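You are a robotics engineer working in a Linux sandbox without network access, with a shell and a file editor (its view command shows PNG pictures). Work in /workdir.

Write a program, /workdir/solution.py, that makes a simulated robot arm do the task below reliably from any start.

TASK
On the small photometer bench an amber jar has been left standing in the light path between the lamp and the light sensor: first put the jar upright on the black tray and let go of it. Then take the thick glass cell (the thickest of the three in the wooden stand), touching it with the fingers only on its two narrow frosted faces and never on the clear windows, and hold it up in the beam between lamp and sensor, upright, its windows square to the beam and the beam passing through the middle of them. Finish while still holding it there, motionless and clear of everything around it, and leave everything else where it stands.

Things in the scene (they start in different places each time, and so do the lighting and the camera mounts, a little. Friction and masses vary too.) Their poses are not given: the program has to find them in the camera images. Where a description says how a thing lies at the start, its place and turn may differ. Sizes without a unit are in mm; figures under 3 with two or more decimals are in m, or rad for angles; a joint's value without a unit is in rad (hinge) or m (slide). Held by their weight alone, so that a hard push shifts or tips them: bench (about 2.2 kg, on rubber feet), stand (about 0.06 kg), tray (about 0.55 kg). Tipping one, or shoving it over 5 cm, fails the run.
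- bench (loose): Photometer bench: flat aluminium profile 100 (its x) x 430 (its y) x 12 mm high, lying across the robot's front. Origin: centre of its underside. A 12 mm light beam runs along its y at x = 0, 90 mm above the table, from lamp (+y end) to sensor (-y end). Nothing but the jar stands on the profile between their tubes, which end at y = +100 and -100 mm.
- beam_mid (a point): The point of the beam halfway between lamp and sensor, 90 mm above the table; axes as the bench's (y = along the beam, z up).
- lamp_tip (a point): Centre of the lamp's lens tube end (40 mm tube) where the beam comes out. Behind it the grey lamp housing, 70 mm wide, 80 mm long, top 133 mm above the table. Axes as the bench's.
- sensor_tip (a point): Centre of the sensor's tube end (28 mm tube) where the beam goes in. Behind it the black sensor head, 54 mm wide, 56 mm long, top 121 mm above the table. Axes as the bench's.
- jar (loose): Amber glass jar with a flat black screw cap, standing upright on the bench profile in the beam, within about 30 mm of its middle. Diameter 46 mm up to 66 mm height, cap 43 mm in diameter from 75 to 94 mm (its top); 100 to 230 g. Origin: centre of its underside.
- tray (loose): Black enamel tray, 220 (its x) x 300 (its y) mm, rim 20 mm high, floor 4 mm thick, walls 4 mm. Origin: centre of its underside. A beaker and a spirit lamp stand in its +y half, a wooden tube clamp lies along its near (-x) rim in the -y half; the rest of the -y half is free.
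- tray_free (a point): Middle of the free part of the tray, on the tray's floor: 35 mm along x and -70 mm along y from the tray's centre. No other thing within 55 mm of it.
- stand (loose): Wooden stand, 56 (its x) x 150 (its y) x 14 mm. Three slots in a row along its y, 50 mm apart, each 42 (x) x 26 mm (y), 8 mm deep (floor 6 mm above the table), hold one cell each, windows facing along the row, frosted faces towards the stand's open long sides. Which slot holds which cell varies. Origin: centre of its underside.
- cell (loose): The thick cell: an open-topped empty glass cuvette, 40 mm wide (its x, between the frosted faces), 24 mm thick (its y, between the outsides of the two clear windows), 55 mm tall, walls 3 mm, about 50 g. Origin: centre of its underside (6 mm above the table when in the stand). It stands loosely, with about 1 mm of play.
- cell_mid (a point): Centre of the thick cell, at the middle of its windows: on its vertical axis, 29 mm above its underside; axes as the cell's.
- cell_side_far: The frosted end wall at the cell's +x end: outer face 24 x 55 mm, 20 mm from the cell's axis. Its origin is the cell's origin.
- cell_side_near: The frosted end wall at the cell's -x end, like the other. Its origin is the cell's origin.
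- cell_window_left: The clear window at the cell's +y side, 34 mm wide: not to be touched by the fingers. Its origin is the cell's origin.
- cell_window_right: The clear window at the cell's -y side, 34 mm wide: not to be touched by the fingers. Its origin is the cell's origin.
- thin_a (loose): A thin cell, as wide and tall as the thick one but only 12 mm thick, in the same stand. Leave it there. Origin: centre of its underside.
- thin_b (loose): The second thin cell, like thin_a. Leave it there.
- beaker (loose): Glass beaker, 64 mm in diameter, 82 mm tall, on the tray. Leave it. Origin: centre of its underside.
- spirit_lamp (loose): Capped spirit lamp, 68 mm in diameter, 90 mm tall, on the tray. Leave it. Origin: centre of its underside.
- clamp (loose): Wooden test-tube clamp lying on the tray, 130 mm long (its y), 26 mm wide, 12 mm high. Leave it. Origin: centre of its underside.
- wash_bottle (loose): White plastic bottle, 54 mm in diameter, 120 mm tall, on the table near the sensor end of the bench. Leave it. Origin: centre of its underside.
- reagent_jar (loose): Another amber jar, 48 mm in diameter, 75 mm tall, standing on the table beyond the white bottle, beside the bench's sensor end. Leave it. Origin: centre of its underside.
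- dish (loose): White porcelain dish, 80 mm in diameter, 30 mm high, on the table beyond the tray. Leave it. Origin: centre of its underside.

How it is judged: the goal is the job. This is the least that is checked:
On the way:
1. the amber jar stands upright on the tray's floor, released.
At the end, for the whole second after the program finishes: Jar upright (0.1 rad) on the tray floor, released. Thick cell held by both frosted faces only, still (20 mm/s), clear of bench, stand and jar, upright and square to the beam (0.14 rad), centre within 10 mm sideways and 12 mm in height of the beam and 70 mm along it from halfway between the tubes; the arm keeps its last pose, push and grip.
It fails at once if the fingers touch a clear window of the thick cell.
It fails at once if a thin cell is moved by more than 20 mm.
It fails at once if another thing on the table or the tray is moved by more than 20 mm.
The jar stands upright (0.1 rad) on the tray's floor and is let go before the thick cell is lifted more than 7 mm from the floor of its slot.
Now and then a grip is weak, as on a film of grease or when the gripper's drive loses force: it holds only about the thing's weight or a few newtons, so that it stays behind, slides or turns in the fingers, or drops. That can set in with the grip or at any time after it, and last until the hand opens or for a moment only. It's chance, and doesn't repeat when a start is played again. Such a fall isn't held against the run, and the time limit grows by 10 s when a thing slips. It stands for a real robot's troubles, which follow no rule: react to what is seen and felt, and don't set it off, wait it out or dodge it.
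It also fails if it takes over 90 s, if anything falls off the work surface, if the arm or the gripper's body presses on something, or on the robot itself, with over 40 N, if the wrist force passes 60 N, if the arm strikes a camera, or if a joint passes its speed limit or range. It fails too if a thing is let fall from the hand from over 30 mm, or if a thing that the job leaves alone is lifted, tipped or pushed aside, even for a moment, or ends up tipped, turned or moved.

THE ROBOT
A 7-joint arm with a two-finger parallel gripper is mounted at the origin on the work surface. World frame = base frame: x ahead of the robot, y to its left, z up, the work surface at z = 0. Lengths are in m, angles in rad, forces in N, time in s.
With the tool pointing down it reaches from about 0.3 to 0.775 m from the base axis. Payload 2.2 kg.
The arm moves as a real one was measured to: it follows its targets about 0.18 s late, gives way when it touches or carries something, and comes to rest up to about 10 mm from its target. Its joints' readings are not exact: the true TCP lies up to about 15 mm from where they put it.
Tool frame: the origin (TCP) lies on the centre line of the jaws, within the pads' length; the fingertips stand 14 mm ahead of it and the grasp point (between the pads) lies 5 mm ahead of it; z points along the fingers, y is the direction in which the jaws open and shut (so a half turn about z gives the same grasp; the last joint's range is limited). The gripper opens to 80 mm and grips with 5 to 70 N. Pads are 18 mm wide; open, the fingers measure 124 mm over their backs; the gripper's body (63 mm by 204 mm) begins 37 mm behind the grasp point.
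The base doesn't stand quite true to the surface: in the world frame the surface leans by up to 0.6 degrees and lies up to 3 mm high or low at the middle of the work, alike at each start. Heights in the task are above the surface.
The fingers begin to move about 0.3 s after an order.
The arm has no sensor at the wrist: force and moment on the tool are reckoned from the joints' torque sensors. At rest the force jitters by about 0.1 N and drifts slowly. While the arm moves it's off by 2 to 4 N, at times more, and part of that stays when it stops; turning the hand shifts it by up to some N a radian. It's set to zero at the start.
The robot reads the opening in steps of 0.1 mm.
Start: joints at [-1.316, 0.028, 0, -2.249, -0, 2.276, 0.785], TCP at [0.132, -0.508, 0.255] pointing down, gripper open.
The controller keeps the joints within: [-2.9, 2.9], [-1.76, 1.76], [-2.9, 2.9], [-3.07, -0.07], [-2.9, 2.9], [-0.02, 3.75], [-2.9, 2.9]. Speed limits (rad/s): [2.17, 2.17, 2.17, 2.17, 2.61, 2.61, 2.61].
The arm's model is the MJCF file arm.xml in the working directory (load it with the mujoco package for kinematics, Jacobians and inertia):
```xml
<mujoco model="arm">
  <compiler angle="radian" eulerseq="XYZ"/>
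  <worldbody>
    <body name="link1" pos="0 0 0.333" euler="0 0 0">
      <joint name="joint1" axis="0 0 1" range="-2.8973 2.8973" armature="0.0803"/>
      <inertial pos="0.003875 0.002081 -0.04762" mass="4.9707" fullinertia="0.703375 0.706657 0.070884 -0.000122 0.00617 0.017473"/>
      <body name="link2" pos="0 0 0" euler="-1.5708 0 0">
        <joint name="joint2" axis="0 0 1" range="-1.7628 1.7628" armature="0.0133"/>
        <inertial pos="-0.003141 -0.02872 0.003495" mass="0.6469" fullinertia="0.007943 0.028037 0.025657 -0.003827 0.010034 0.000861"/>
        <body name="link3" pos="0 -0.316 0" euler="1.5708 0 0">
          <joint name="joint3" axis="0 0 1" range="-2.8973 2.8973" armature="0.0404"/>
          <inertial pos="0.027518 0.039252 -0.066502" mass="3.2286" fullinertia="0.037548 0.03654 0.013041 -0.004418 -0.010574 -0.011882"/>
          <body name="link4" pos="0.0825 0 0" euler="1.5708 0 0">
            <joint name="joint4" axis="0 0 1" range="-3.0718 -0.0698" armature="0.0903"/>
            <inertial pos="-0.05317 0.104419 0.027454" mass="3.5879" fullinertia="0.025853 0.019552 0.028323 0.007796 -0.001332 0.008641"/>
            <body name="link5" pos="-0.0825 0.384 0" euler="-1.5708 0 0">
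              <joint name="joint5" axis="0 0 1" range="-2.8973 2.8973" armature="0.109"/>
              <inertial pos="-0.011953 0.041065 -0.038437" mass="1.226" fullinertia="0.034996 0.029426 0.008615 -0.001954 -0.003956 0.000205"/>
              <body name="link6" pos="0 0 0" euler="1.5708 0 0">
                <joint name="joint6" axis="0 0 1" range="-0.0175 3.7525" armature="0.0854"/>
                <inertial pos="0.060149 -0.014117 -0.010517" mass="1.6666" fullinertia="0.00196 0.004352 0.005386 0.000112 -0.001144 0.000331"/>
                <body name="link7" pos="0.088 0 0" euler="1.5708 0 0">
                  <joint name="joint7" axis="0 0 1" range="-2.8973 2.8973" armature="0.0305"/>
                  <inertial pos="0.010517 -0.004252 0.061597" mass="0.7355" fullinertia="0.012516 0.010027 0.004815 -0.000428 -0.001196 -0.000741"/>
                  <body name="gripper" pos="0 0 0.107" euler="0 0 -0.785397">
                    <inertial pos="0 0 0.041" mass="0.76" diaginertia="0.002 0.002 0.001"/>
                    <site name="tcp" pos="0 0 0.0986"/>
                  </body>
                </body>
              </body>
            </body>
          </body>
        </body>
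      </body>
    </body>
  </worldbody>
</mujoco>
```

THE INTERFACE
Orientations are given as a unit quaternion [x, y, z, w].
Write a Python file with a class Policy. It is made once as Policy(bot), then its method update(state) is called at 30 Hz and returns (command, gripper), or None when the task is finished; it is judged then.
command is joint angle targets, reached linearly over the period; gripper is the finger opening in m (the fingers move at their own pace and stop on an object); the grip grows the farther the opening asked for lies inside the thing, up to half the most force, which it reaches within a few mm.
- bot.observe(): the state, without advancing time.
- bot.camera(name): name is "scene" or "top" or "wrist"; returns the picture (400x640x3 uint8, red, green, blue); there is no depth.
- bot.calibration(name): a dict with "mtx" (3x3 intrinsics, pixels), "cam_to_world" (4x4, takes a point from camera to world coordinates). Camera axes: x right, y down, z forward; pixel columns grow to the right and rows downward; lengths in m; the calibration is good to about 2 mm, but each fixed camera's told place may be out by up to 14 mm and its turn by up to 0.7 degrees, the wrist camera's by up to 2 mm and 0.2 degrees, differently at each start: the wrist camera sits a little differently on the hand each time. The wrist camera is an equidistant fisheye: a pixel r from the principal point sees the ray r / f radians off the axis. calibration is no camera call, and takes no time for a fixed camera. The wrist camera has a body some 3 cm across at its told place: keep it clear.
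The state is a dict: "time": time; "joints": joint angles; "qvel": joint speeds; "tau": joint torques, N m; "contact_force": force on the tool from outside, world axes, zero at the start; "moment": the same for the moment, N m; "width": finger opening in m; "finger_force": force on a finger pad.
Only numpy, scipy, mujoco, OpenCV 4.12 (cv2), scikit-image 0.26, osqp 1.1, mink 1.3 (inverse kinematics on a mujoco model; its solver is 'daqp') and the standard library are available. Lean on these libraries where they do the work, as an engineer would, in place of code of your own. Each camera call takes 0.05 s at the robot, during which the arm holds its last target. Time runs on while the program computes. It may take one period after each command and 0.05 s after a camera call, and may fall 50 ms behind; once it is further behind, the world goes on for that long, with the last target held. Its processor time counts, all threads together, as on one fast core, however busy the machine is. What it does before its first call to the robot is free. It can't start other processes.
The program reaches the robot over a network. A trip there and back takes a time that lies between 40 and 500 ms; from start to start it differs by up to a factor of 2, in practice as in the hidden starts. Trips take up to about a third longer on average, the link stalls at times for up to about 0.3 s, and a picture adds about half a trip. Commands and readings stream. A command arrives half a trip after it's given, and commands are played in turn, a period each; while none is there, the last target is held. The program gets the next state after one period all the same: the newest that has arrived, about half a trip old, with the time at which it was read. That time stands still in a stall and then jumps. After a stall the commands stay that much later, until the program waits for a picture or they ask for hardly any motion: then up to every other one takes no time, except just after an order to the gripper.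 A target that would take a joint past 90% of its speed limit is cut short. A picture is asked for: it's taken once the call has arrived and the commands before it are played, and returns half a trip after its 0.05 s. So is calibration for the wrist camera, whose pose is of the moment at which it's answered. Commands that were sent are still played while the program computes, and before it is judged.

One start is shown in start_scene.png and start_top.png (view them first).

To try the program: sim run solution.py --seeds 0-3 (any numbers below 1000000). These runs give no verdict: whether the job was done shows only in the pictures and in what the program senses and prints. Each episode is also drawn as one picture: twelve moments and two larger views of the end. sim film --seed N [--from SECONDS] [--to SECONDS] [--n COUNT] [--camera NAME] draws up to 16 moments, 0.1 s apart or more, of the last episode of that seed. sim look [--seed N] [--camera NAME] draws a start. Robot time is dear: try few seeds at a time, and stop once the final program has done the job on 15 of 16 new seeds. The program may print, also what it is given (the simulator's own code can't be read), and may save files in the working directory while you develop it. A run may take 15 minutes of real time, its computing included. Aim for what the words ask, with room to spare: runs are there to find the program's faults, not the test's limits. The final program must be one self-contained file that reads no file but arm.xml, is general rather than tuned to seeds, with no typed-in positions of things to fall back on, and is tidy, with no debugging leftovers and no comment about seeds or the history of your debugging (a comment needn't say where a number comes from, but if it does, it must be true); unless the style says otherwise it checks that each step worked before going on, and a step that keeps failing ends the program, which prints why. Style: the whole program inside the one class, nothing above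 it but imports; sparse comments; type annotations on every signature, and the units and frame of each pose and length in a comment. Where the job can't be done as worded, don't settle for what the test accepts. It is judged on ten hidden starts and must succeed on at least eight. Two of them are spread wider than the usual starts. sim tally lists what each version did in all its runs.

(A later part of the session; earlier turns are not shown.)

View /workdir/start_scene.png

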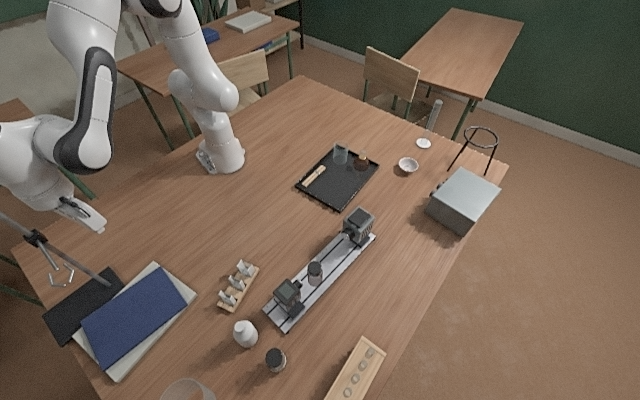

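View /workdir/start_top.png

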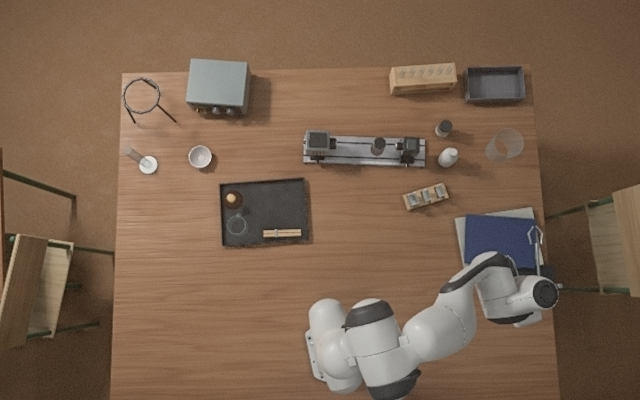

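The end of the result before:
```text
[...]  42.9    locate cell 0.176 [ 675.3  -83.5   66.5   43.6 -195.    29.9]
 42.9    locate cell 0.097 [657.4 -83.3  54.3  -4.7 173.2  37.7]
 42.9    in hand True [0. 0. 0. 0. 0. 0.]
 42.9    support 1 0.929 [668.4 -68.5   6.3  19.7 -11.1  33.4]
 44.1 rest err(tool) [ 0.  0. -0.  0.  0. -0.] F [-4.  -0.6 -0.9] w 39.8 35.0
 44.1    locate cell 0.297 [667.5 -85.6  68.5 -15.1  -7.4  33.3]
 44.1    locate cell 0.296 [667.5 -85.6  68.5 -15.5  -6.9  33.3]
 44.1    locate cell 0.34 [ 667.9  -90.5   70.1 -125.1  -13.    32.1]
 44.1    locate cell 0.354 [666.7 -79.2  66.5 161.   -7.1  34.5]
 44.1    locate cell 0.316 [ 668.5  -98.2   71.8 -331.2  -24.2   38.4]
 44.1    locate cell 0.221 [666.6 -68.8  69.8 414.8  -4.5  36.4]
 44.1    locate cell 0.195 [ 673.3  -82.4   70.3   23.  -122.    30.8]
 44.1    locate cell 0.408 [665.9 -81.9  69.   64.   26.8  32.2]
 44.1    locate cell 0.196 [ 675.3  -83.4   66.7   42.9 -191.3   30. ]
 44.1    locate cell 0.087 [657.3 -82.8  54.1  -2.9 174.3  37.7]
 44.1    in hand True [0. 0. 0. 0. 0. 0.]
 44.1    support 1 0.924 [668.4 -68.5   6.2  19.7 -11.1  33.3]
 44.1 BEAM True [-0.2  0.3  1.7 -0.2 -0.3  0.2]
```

```bash
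cd /workdir && cat dev/show.py; python dev/show.py 530_094 "[1,2,12,13]"; ls data | wc -l; for f in $(ls -t data/run_*.pk | head -40); do python - <<EOF
import pickle
d=pickle.load(open("$f","rb"))
T=d['T']
a=[t for t in T if 'support' in t][:3]
print("$f"[9:16],' | '.join(x.split('support')[1] for x in a)[:170])
EOF
done 2>&1 | sort -u -k1,1
```

View /workdir/m.png

```text
import sys; sys.path.insert(0,'.')
import numpy as np, pickle, cv2, glob, os
from types import SimpleNamespace as NS
from solution import Policy
from vis import *
np.set_printoptions(precision=4,suppress=True,linewidth=170); cv2.setNumThreads(1)
P=Policy(NS(observe=lambda:{'joints':np.zeros(7)}))
def files(tag=''): return sorted(glob.glob(f'data/run_{tag}*'),key=os.path.getmtime)
def load(f):
    D=pickle.load(open(f,'rb')); D['V']=[NS(**dict(v,log=np.log(v['log'].astype('f4')+8))) for v in D['V']]; P.mount=D['mount']; return D
if __name__=='__main__':
    D=load(files(sys.argv[1] if len(sys.argv)>1 else '')[-1]); print('\n'.join(D['T']))
    idx=eval(sys.argv[2]) if len(sys.argv)>2 else range(len(D['V']))
    sc=1 if len(idx)>6 else 1.5
    cv2.imwrite('m.png',grid([cv2.putText(draw(P,D['V'][i],D['V'][i].items[-2:],sc),f"{i} {D['V'][i].time:.1f}",(5,20),0,.6,(255,255,0)) for i in idx],3 if sc==1 else 2))
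  0.0 {'bench': array([650. , -70. ,  26.1]), 'tray': array([325., 365.,   0.]), 'stand': array([530. , -95. , 178.7]), 'bottle': array([ 555., -425.,    0.])}
  5.1 rest err(tool) [ 0.3  0.  -0.2 -0.1 -0.  -0.4] F [-4.7 -0.9 -1.7] w 0.4 0.0
  5.1 --- view 0
  5.1    support 7 0.94 [549.6 -99.    9.  -31.3   1.3 152.8]
  8.3 rest err(tool) [-0.5  1.3  0.3  0.3 -0.3  1.5] F [-1.4 -1.3 -2.3] w 80.0 0.0
  8.3 --- view 1
  8.3    support 1 0.979 [353.7 369.4   2.3  20.1 -10.6   5.5]
 11.4 rest err(tool) [ 0.2 -0.4 -0.5 -0.3 -0.2 -0.3] F [-4.2  1.5 -0.5] w 80.0 0.0
 11.4 --- view 2
 11.4    support 1 0.678 [668.1 -68.6  12.2  19.7 -11.1  33.9]
 11.4    support 2 0.444 [668.1 -68.6  12.2  19.7 -11.1  33.9]
 11.4 lean jar [0. 0.]
 13.4 rest err(tool) [ 0.5 -0.3 -0.8 -0.2 -0.  -0.2] F [-3.1  0.1 -1.6] w 72.0 0.0
 13.4 --- view 3
 13.4    locate jar 0.728 [ 671.4 -101.6   25.5   19.7  -11.1   33.9]
 15.6 rest err(tool) [ 0.5 -0.4 -1.   0.  -0.3  1. ] F [-4.2  0.2 -0.5] w 72.0 0.0
 15.6 --- view 4
 15.6    locate jar 0.807 [671.5 -99.7  25.3  19.7 -11.1  33.9]
 18.1 rest err(tool) [ 0.6 -0.7 -0.7  0.7  0.3 -1. ] F [-4.1  1.3 -4.6] w 44.3 35.0
 18.1 --- view 5
 18.1    locate jar 0.692 [ 670.2 -100.    40.5    7.   -11.3   34.9]
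 18.1    locate jar 0.794 [ 670.  -101.1   37.1  -20.3   -4.1   34.8]
 18.1    in hand True [ -0.4  -0.6  -1.5 -13.1  -0.8  -0. ]
 22.8 rest err(tool) [-1.3  0.9  0.9  0.2 -1.3  1. ] F [-3.   1.3 -2.1] w 44.3 35.0
 22.8 --- view 6
 22.8    locate jar 0.696 [390.7 299.4  59.    5.7 -11.7   4.5]
 22.8    locate jar 0.871 [390.5 297.9  53.6 -20.7  -4.5   4.5]
 22.8    in hand False [ -0.6  -2.2  -7.  -39.5   5.9  -0.1]
 23.2 rest err(tool) [ 0.  0. -0. -0.  0.  0.] F [-3.1  1.3 -2. ] w 44.3 35.0
 23.2 --- view 7
 23.2    locate jar 0.682 [390.7 299.4  59.2   5.4 -12.3   4.5]
 23.2    locate jar 0.87 [390.5 298.   53.6 -20.   -5.2   4.5]
 23.2    in hand False [ -0.5  -2.2  -7.  -38.7   5.1  -0.1]
 26.1 rest err(tool) [ 0.6  2.2 -6.1 -4.4  3.7  0.3] F [-4.8 -1.4  0.9] w 44.3 35.0
 28.9 rest err(tool) [-1.   0.9  0.3 -0.5 -0.8  0.6] F [-4.2  0.2 -3.1] w 72.0 0.0
 28.9 --- view 8
 28.9    locate jar 0.842 [393.9 296.7   4.2  20.1 -10.5   3.9]
 28.9 lean cell [0. 0.]
 32.0 rest err(tool) [-0.1 -0.1 -0.2  0.  -0.2  0.1] F [-2.7  0.9 -1.3] w 66.0 0.0
 32.0 --- view 9
 32.0    locate cell 0.674 [544.1 -43.7  12.9  18.2 -13.5 158. ]
 34.1 rest err(tool) [ 0.2 -0.4 -0.6  0.2 -0.1  0.1] F [-3.1 -0.2  0.8] w 66.0 0.0
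 34.1 --- view 10
 34.1    locate cell 0.665 [544.2 -42.7  12.4  18.2 -13.5 158. ]
 36.5 rest err(tool) [ 0.3 -0.3 -0.8  0.  -0.1 -0.4] F [-3.4  0.2 -3.8] w 39.8 35.0
 36.5 --- view 11
 36.5    locate cell 0.692 [543.3 -44.2  29.2 -21.2  -8.3 158.3]
 36.5    locate cell 0.691 [543.3 -44.2  29.2 -21.9  -8.2 158.4]
 36.5    locate cell 0.706 [543.3 -44.8  29.6 -40.   -5.6 157.3]
 36.5    locate cell 0.354 [541.6 -38.8  29.3 115.9  11.1 162.3]
 36.5    locate cell 0.419 [ 545.9  -56.    30.9 -331.3  -29.   163.9]
 36.5    locate cell 0.307 [539.8 -23.7  23.2 436.3 -10.5 159.8]
 36.5    locate cell 0.34 [ 547.5  -41.7   33.    -4.3 -107.3  157.2]
 36.5    locate cell 0.672 [543.1 -44.1  29.4 -18.9  -3.3 159.9]
 36.5    locate cell 0.306 [ 550.6  -41.1   33.    19.5 -200.   155.2]
 36.5    locate cell 0.307 [537.2 -42.8  34.1  14.  156.4 161. ]
 36.5    in hand True [ -0.6  -1.4   0.  -39.3   5.2  -0.1]
 41.1 rest err(tool) [ 0.5 -0.5 -1.  -0.2 -0.4 -0.1] F [-5.   0.7 -0.7] w 39.8 35.0
 41.1 --- view 12
 41.1    locate cell 0.311 [667.  -85.6  73.8 -17.3  -6.3  33.9]
 41.1    locate cell 0.328 [667.  -85.6  73.8 -16.8  -6.8  33.9]
 41.1    locate cell 0.358 [ 667.6  -91.7   75.5 -149.5  -14.6   33.9]
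 41.1    locate cell 0.306 [665.9 -78.8  75.7 164.9   8.9  37.9]
 41.1    locate cell 0.36 [ 668.2  -99.5   75.8 -340.4  -21.7   38.5]
 41.1    locate cell 0.25 [666.3 -67.8  72.2 402.3 -10.7  33.7]
 41.1    locate cell 0.189 [ 672.6  -82.6   75.5   22.3 -116.9   31.4]
 41.1    locate cell 0.381 [665.5 -81.8  74.2  60.3  25.1  33. ]
 41.1    locate cell 0.205 [ 674.5  -84.1   71.8   31.1 -184.8   30.7]
 41.1    locate cell 0.118 [659.4 -85.3  77.5  29.5 177.3  37.6]
 41.1    in hand True [ 0.  0.  0.  0.  0. -0.]
 41.1    support 1 0.933 [668.4 -68.5   6.7  19.7 -11.1  33.5]
 42.9 rest err(tool) [ 0.3 -0.3 -1.2 -0.3 -0.2 -0. ] F [-4.1 -1.  -0.7] w 39.8 35.0
 42.9 --- view 13
 42.9    locate cell 0.283 [667.5 -85.6  68.5 -15.6  -6.9  33.4]
 42.9    locate cell 0.297 [667.5 -85.6  68.6 -16.7  -6.8  33.4]
 42.9    locate cell 0.339 [ 667.9  -90.5   70.1 -124.2  -13.3   32.2]
 42.9    locate cell 0.341 [666.7 -78.8  66.7 168.9  -5.9  34.6]
 42.9    locate cell 0.309 [ 668.6  -98.6   70.3 -326.6  -24.9   38.5]
 42.9    locate cell 0.237 [666.6 -69.1  70.  416.6  -3.5  36.6]
 42.9    locate cell 0.188 [ 673.3  -82.2   70.1   25.2 -122.4   30.6]
 42.9    locate cell 0.413 [665.8 -82.   68.9  62.1  28.   32.3]
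 42.9    locate cell 0.176 [ 675.3  -83.5   66.5   43.6 -195.    29.9]
 42.9    locate cell 0.097 [657.4 -83.3  54.3  -4.7 173.2  37.7]
 42.9    in hand True [0. 0. 0. 0. 0. 0.]
 42.9    support 1 0.929 [668.4 -68.5   6.3  19.7 -11.1  33.4]
 44.1 rest err(tool) [ 0.  0. -0.  0.  0. -0.] F [-4.  -0.6 -0.9] w 39.8 35.0
 44.1 --- view 14
 44.1    locate cell 0.297 [667.5 -85.6  68.5 -15.1  -7.4  33.3]
 44.1    locate cell 0.296 [667.5 -85.6  68.5 -15.5  -6.9  33.3]
 44.1    locate cell 0.34 [ 667.9  -90.5   70.1 -125.1  -13.    32.1]
 44.1    locate cell 0.354 [666.7 -79.2  66.5 161.   -7.1  34.5]
 44.1    locate cell 0.316 [ 668.5  -98.2   71.8 -331.2  -24.2   38.4]
 44.1    locate cell 0.221 [666.6 -68.8  69.8 414.8  -4.5  36.4]
 44.1    locate cell 0.195 [ 673.3  -82.4   70.3   23.  -122.    30.8]
 44.1    locate cell 0.408 [665.9 -81.9  69.   64.   26.8  32.2]
 44.1    locate cell 0.196 [ 675.3  -83.4   66.7   42.9 -191.3   30. ]
 44.1    locate cell 0.087 [657.3 -82.8  54.1  -2.9 174.3  37.7]
 44.1    in hand True [0. 0. 0. 0. 0. 0.]
 44.1    support 1 0.924 [668.4 -68.5   6.2  19.7 -11.1  33.3]
 44.1 BEAM True [-0.2  0.3  1.7 -0.2 -0.3  0.2]
35
380_219  7 0.724 [ 395.6 -233.     5.7  -19.9   -2.4 -402.2] |  1 0.931 [395.9 306.4  -3.1  -9.1  -3.    5.8] |  1 0.74 [ 644.8  -43.2    7.    -8.6   -4.3 -143.6]
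385_184  7 0.833 [ 388.9 -198.4    9.7  -23.3   -9.1 -267.8] |  1 0.859 [383.6 467.8 -10.1   1.9  -3.3  52.7] |  1 0.681 [ 681.3    2.6    9.9    2.5   -2.8 -158.5]
395_259  7 0.76 [ 414.1 -268.9    7.3  -24.    -7.  -435.3] |  1 0.964 [359.7 377.8  -2.   -3.1  -8.4 -47.6] |  1 0.763 [ 532.    75.3    6.5   -2.2   -8.8 -162.4]
395_314  7 0.849 [ 396.3 -311.    10.1  -18.3    0.6   42.8] |  1 0.982 [412.8 426.4   3.2  -4.5 -21.2  12.6] |  1 0.768 [599.9  56.6  12.5  -3.6 -21.4 -33.6]
400_189  7 0.706 [ 398.4 -197.8    7.8  -25.2   -6.5  -66.7] |  1 0.988 [401.4 420.9   1.1 -16.8  -8.9 -17.4] |  3 0.542 [ 555.2  -79.    11.8  -14.7   -0.9 -166.7]
420_254  7 0.751 [ 429.9 -291.9    9.7  -17.    -3.7 -333.8] |  1 0.954 [325.2 372.4   4.   -9.1  -9.7  53. ] |  1 0.759 [584.4 131.1   9.5 -10.1  -8.6 169.8]
425_334  7 0.764 [ 424.4 -334.3    9.3  -21.2  -16.  -460.1] |  1 0.976 [436.8 219.4   0.7 -22.7  -7.3 -61.1] |  1 0.768 [667.5 111.2  10.2 -23.6  -3.4 107.5]
470_334  7 0.823 [ 466.8 -325.6    9.2  -22.8    1.3   86.5] |  1 0.949 [334.8 333.4  -0.2  -8.9  -6.3  22.3] |  1 0.755 [591.1  48.3  10.8  -9.   -6.2  35.9]
480_129  7 0.883 [ 486.3 -138.8    8.9  -31.6   -0.8  315.7] |  1 0.98 [408.2 235.9   0.1  -3.4 -13.3  77.1] |  1 0.75 [639.9 146.8   8.   -1.4 -13.7 -74.3]
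480_284  7 0.785 [ 465.2 -295.1   10.6  -27.9   -5.7  -69.4] |  1 0.798 [426.1 395.1 -12.4 -14.3 -18.1  90.4] |  1 0.748 [604.5  19.2  10.6 -14.6 -17.8 107.7]
480_299  7 0.749 [ 464.8 -313.7    9.3  -19.2  -19.4 -682.3] |  1 0.981 [345.8 281.1   0.2 -22.8 -15.6  93.5] |  1 0.748 [ 670.6   27.     9.   -18.5  -20.5 -143.2]
485_214  7 0.795 [ 478.1 -222.8    9.9  -30.6   -1.8   73.5] |  1 0.982 [453.2 212.5   0.1 -12.8 -12.9  10.5] |  1 0.756 [635.9   7.1  11.5 -11.4 -14.1 -90.2]
515_309  7 0.784 [ 535.  -335.    11.9  -21.3   10.1  212.2] |  1 0.956 [415.7 267.1   0.6 -11.7 -10.8  66.6] |  1 0.773 [ 669.9 -168.    14.3  -10.5  -12.   -44.5]
530_094  7 0.94 [549.6 -99.    9.  -31.3   1.3 152.8] |  1 0.979 [353.7 369.4   2.3  20.1 -10.6   5.5] |  1 0.678 [668.1 -68.6  12.2  19.7 -11.1  33.9]
530_174  7 0.779 [ 537.4 -193.6    8.   -21.6   -1.2  223.7] |  1 0.945 [490.3 265.4  -1.9 -11.2 -12.4 -29.2] |  1 0.768 [ 693.3  -60.9   10.7  -10.   -13.4 -122.8]
530_179  7 0.736 [ 537.9 -158.7    8.6  -18.    -8.8 -121.7] |  1 0.986 [486.7 278.9   1.1 -16.8 -17.  -37.1] |  1 0.764 [667.2 -25.1  11.2 -16.4 -17.3 -55.1]
```

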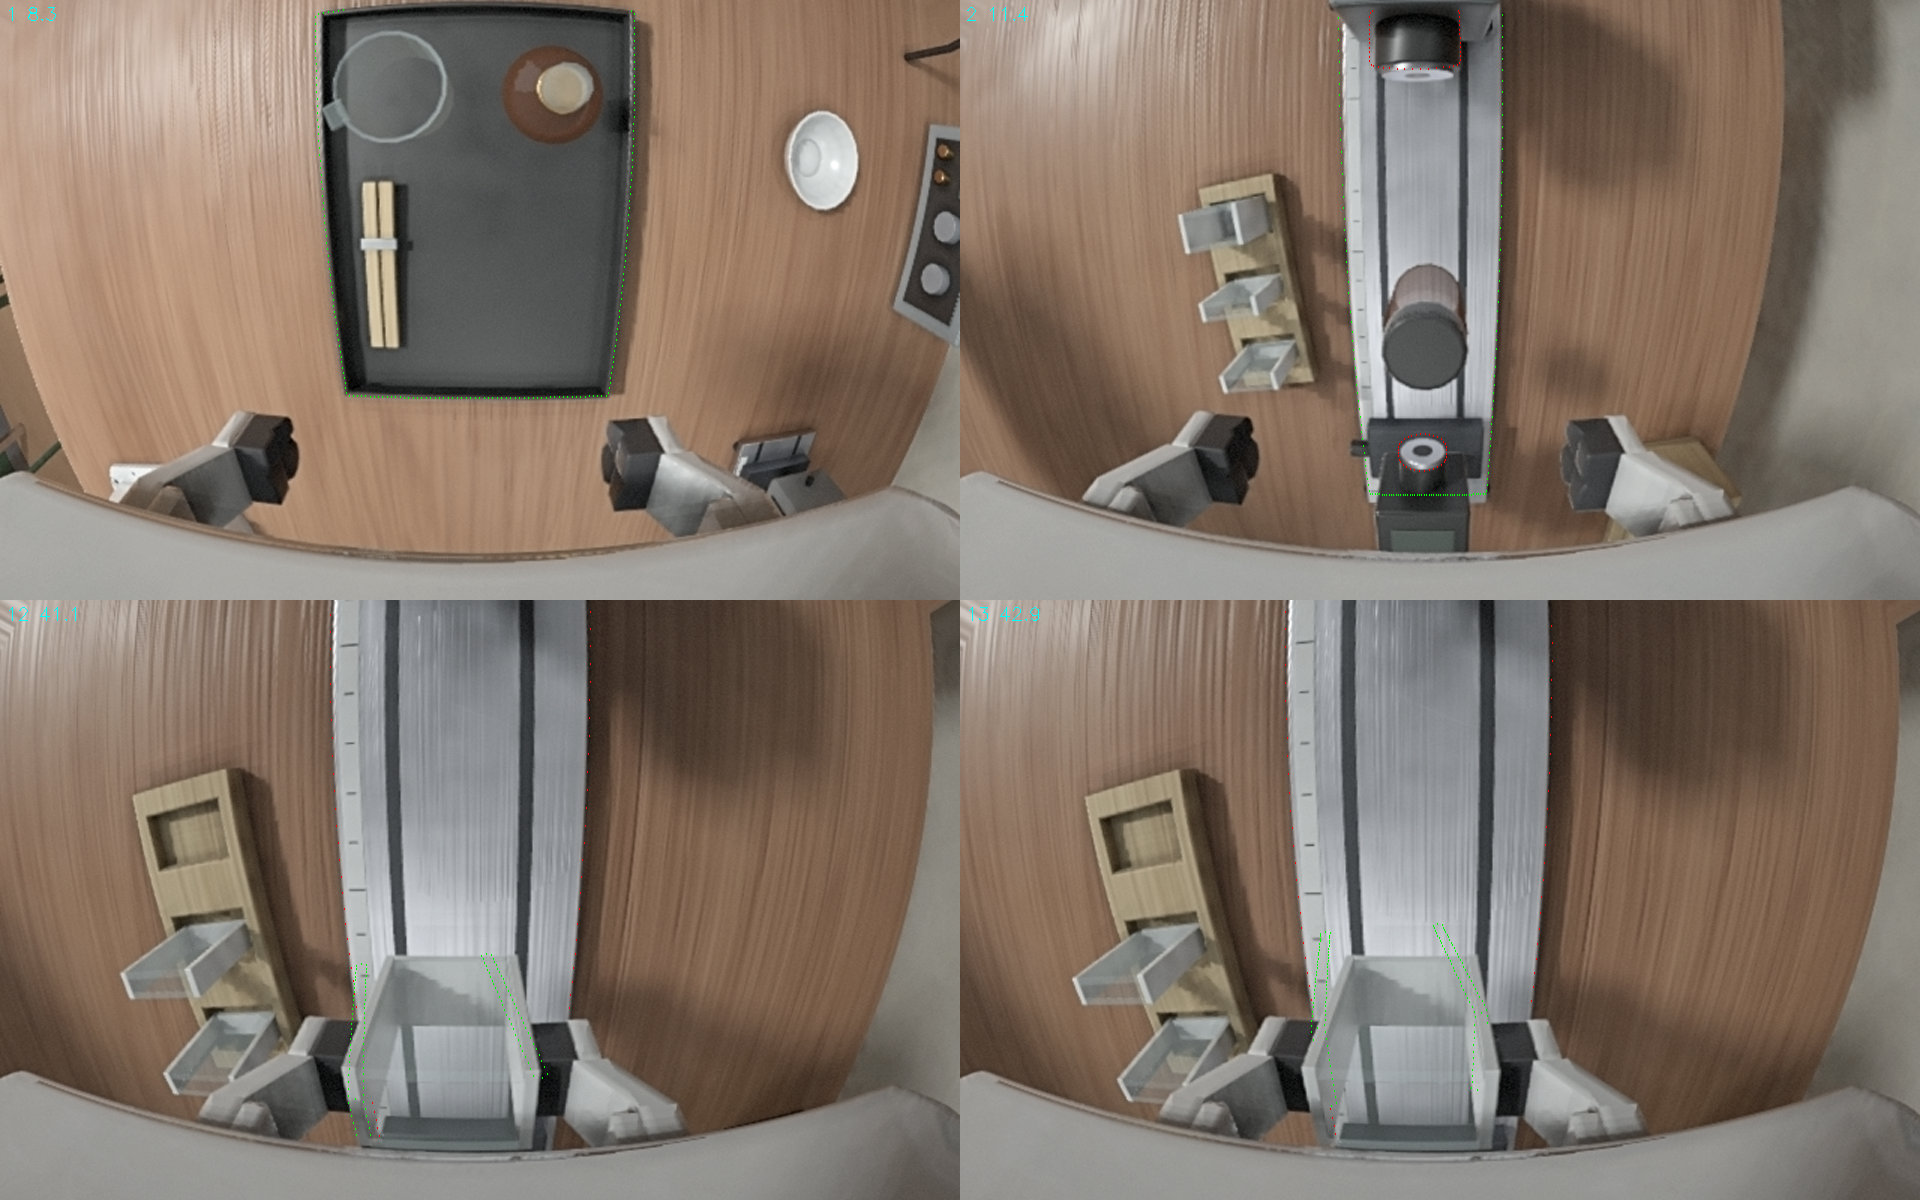

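```bash
cd /workdir && cat > dev/t9.py <<'EOF'
import sys; sys.path.insert(0,'dev'); sys.path.insert(0,'.')
from show import *
# reach pointing down
for z in (0.175,0.235,0.265):
    for r in np.arange(0.70,0.82,0.01):
        q,m=P.solve(P.hand_over(P.pose((r,0,0)),z),np.array([0,.6,0,-1.3,0,1.9,-.8]),60)
        if m>1e-3: break
        ql=q.copy()
    print(z,'reach',round(r-.01,2),ql.round(2))
W,T,H=P.CELL
def face(c,s,col): return (P.lattice(c,s),col)
tops=[face((s*(W-P.WALL)/2,0,H),(P.WALL,T,0),P.WHITE) for s in(-1,1)]
cands={'edges':P.wall_edges(),'tops':tops,
 'floor+tops':[face((0,0,.0015),(W,T,.003),(0,0,-1))]+tops,
 'floor+edges':[face((0,0,.0015),(W,T,.003),(0,0,-1))]+P.wall_edges(),
 'darkslab':P.slab(P.CELL,(0,0,-1)),
 'darkslab+tops':P.slab(P.CELL,(0,0,-1))+tops,
 'green+tops':[face((0,0,.0015),(W,T,.003),(0,2,-3))]+tops,
 'darkwalls+tops':[(c,(0,0,-1)) for c,_ in P.frosted_walls(T,(0,0,0))]+tops}
seen=set()
for f in files()[::-1]:
    tag=f[9:16]
    if tag in seen: continue
    D=load(f)
    if not any('BEAM True' in t for t in D['T']): continue
    seen.add(tag); v=D['V'][-1]
    it=[p for m,p in v.items if len(m)==4]
    pose=it[0]
    # tray rim margin
    tv=[x for x in D['V'] if any(len(m)==1 for m,p in x.items)][0]; tp=[p for m,p in tv.items if len(m)==1][0]
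    px=P.project(tv,P.apply(tp,np.array([[0,.15,.02]])))
    print(tag,'rim row',px[0,1].round(),'tilt',(tp[2,:2]*1000).round(),end=' | ')
    for k,m in cands.items():
        r=[]
        for dz in (0,0.007):
            g=pose@P.pose((0,0,dz)); p=P.fit(v,m,g,P.IN_HAND,(4,3,2)); r.append(P.support(v,m,p))
            if dz==0: e=np.linalg.solve(pose,p)[2,3]*1000
        print(f"{k} {r[0]:.2f}/{r[1]:.2f}({e:.0f})",end=' ')
    print()
EOF
python dev/t9.py
```

```text
0.175 reach 0.8 [ 0.    1.11  0.   -0.71 -0.    1.82 -0.79]
0.235 reach 0.79 [ 0.    0.99  0.   -0.77 -0.    1.76 -0.79]
0.265 reach 0.79 [ 0.    1.01 -0.   -0.65 -0.    1.67 -0.79]
530_094 rim row 0.0 tilt [11. 20.] | edges 0.29/0.29(0) tops 0.41/0.27(-2) floor+tops 0.45/0.01(-2) floor+edges 0.36/0.20(0) darkslab 0.18/0.12(3) darkslab+tops 0.18/0.05(1) green+tops 0.47/0.05(-2) darkwalls+tops -0.05/0.03(2) 
515_309 rim row 3.0 tilt [ 11. -12.] | edges 0.79/0.64(0) tops 0.60/0.47(-2) floor+tops -0.14/0.08(-2) floor+edges 0.43/0.47(0) darkslab 0.05/0.02(3) darkslab+tops 0.03/0.03(0) green+tops -0.10/-0.01(-2) darkwalls+tops -0.07/-0.17(1) 
530_179 rim row 7.0 tilt [ 17. -17.] | edges 0.87/0.72(0) tops 0.83/-0.10(0) floor+tops 0.32/-0.03(-0) floor+edges 0.49/0.48(0) darkslab -0.17/-0.08(3) darkslab+tops 0.02/0.01(-0) green+tops 0.33/-0.02(-0) darkwalls+tops -0.03/-0.18(0) 
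385_184 rim row 5.0 tilt [3. 2.] | edges 0.88/0.81(0) tops 0.82/0.57(-0) floor+tops 0.04/0.16(-0) floor+edges 0.56/0.61(0) darkslab -0.05/-0.03(1) darkslab+tops 0.13/-0.10(0) green+tops 0.05/0.21(-0) darkwalls+tops -0.00/-0.19(0) 
420_254 rim row 0.0 tilt [10. -9.] | edges -0.07/-0.07(1) tops -0.60/-0.05(-0) floor+tops 0.16/0.19(-1) floor+edges -0.03/-0.02(1) darkslab -0.03/0.49(1) darkslab+tops -0.06/0.30(2) green+tops 0.17/0.20(-1) darkwalls+tops -0.28/-0.24(-0) 
425_334 rim row 6.0 tilt [  7. -23.] | edges 0.88/0.76(0) tops 0.72/-0.36(-0) floor+tops 0.17/0.02(-1) floor+edges 0.52/0.59(0) darkslab -0.08/-0.11(3) darkslab+tops 0.03/-0.16(0) green+tops 0.15/-0.02(-1) darkwalls+tops 0.07/-0.11(0) 
395_259 rim row 3.0 tilt [ 9. -6.] | edges 0.91/0.71(-0) tops 0.92/0.55(0) floor+tops 0.43/0.24(-0) floor+edges 0.72/0.66(1) darkslab -0.25/0.07(3) darkslab+tops 0.25/0.07(1) green+tops 0.43/0.23(-0) darkwalls+tops 0.10/-0.07(0) 
485_214 rim row 4.0 tilt [ 13. -13.] | edges 0.84/0.67(0) tops 0.58/0.35(-2) floor+tops 0.37/0.26(-2) floor+edges 0.51/0.63(0) darkslab 0.05/0.11(4) darkslab+tops 0.11/0.16(1) green+tops 0.39/0.26(-2) darkwalls+tops 0.02/-0.01(1) 
395_314 rim row 6.0 tilt [21. -5.] | edges 0.71/0.59(-0) tops 0.19/-0.26(0) floor+tops 0.26/0.05(-2) floor+edges 0.46/0.44(-0) darkslab 0.06/0.30(4) darkslab+tops 0.15/0.15(1) green+tops 0.24/0.05(-2) darkwalls+tops -0.05/-0.11(1) 
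470_334 rim row 5.0 tilt [ 6. -9.] | edges 0.92/0.83(-0) tops 0.92/0.39(-0) floor+tops 0.42/0.24(-0) floor+edges 0.74/0.68(1) darkslab -0.05/0.18(4) darkslab+tops 0.21/-0.02(0) green+tops 0.41/0.23(-0) darkwalls+tops 0.05/0.02(0) 
380_219 rim row 1.0 tilt [ 3. -9.] | edges 0.89/0.70(-0) tops 0.58/0.33(-1) floor+tops 0.39/0.20(-1) floor+edges 0.54/0.66(0) darkslab -0.12/0.21(4) darkslab+tops 0.18/0.05(-0) green+tops 0.39/0.22(-2) darkwalls+tops -0.02/-0.10(-0) 
480_299 rim row 6.0 tilt [ 16. -23.] | edges 0.85/0.73(-0) tops 0.85/0.35(-0) floor+tops 0.18/0.23(-0) floor+edges 0.49/0.61(0) darkslab 0.06/0.11(2) darkslab+tops 0.22/-0.01(0) green+tops 0.39/0.22(-0) darkwalls+tops 0.12/0.08(0) 
480_129 rim row 0.0 tilt [13. -3.] | edges 0.87/0.80(-0) tops 0.65/0.63(-0) floor+tops 0.32/0.27(-1) floor+edges 0.62/0.65(0) darkslab -0.18/0.02(3) darkslab+tops -0.06/-0.18(0) green+tops 0.32/0.30(-1) darkwalls+tops -0.06/-0.18(-0) 
Traceback (most recent call last):
  File "/workdir/dev/t9.py", line 28, in <module>
    pose=it[0]
         ~~^^^
IndexError: list index out of range
```

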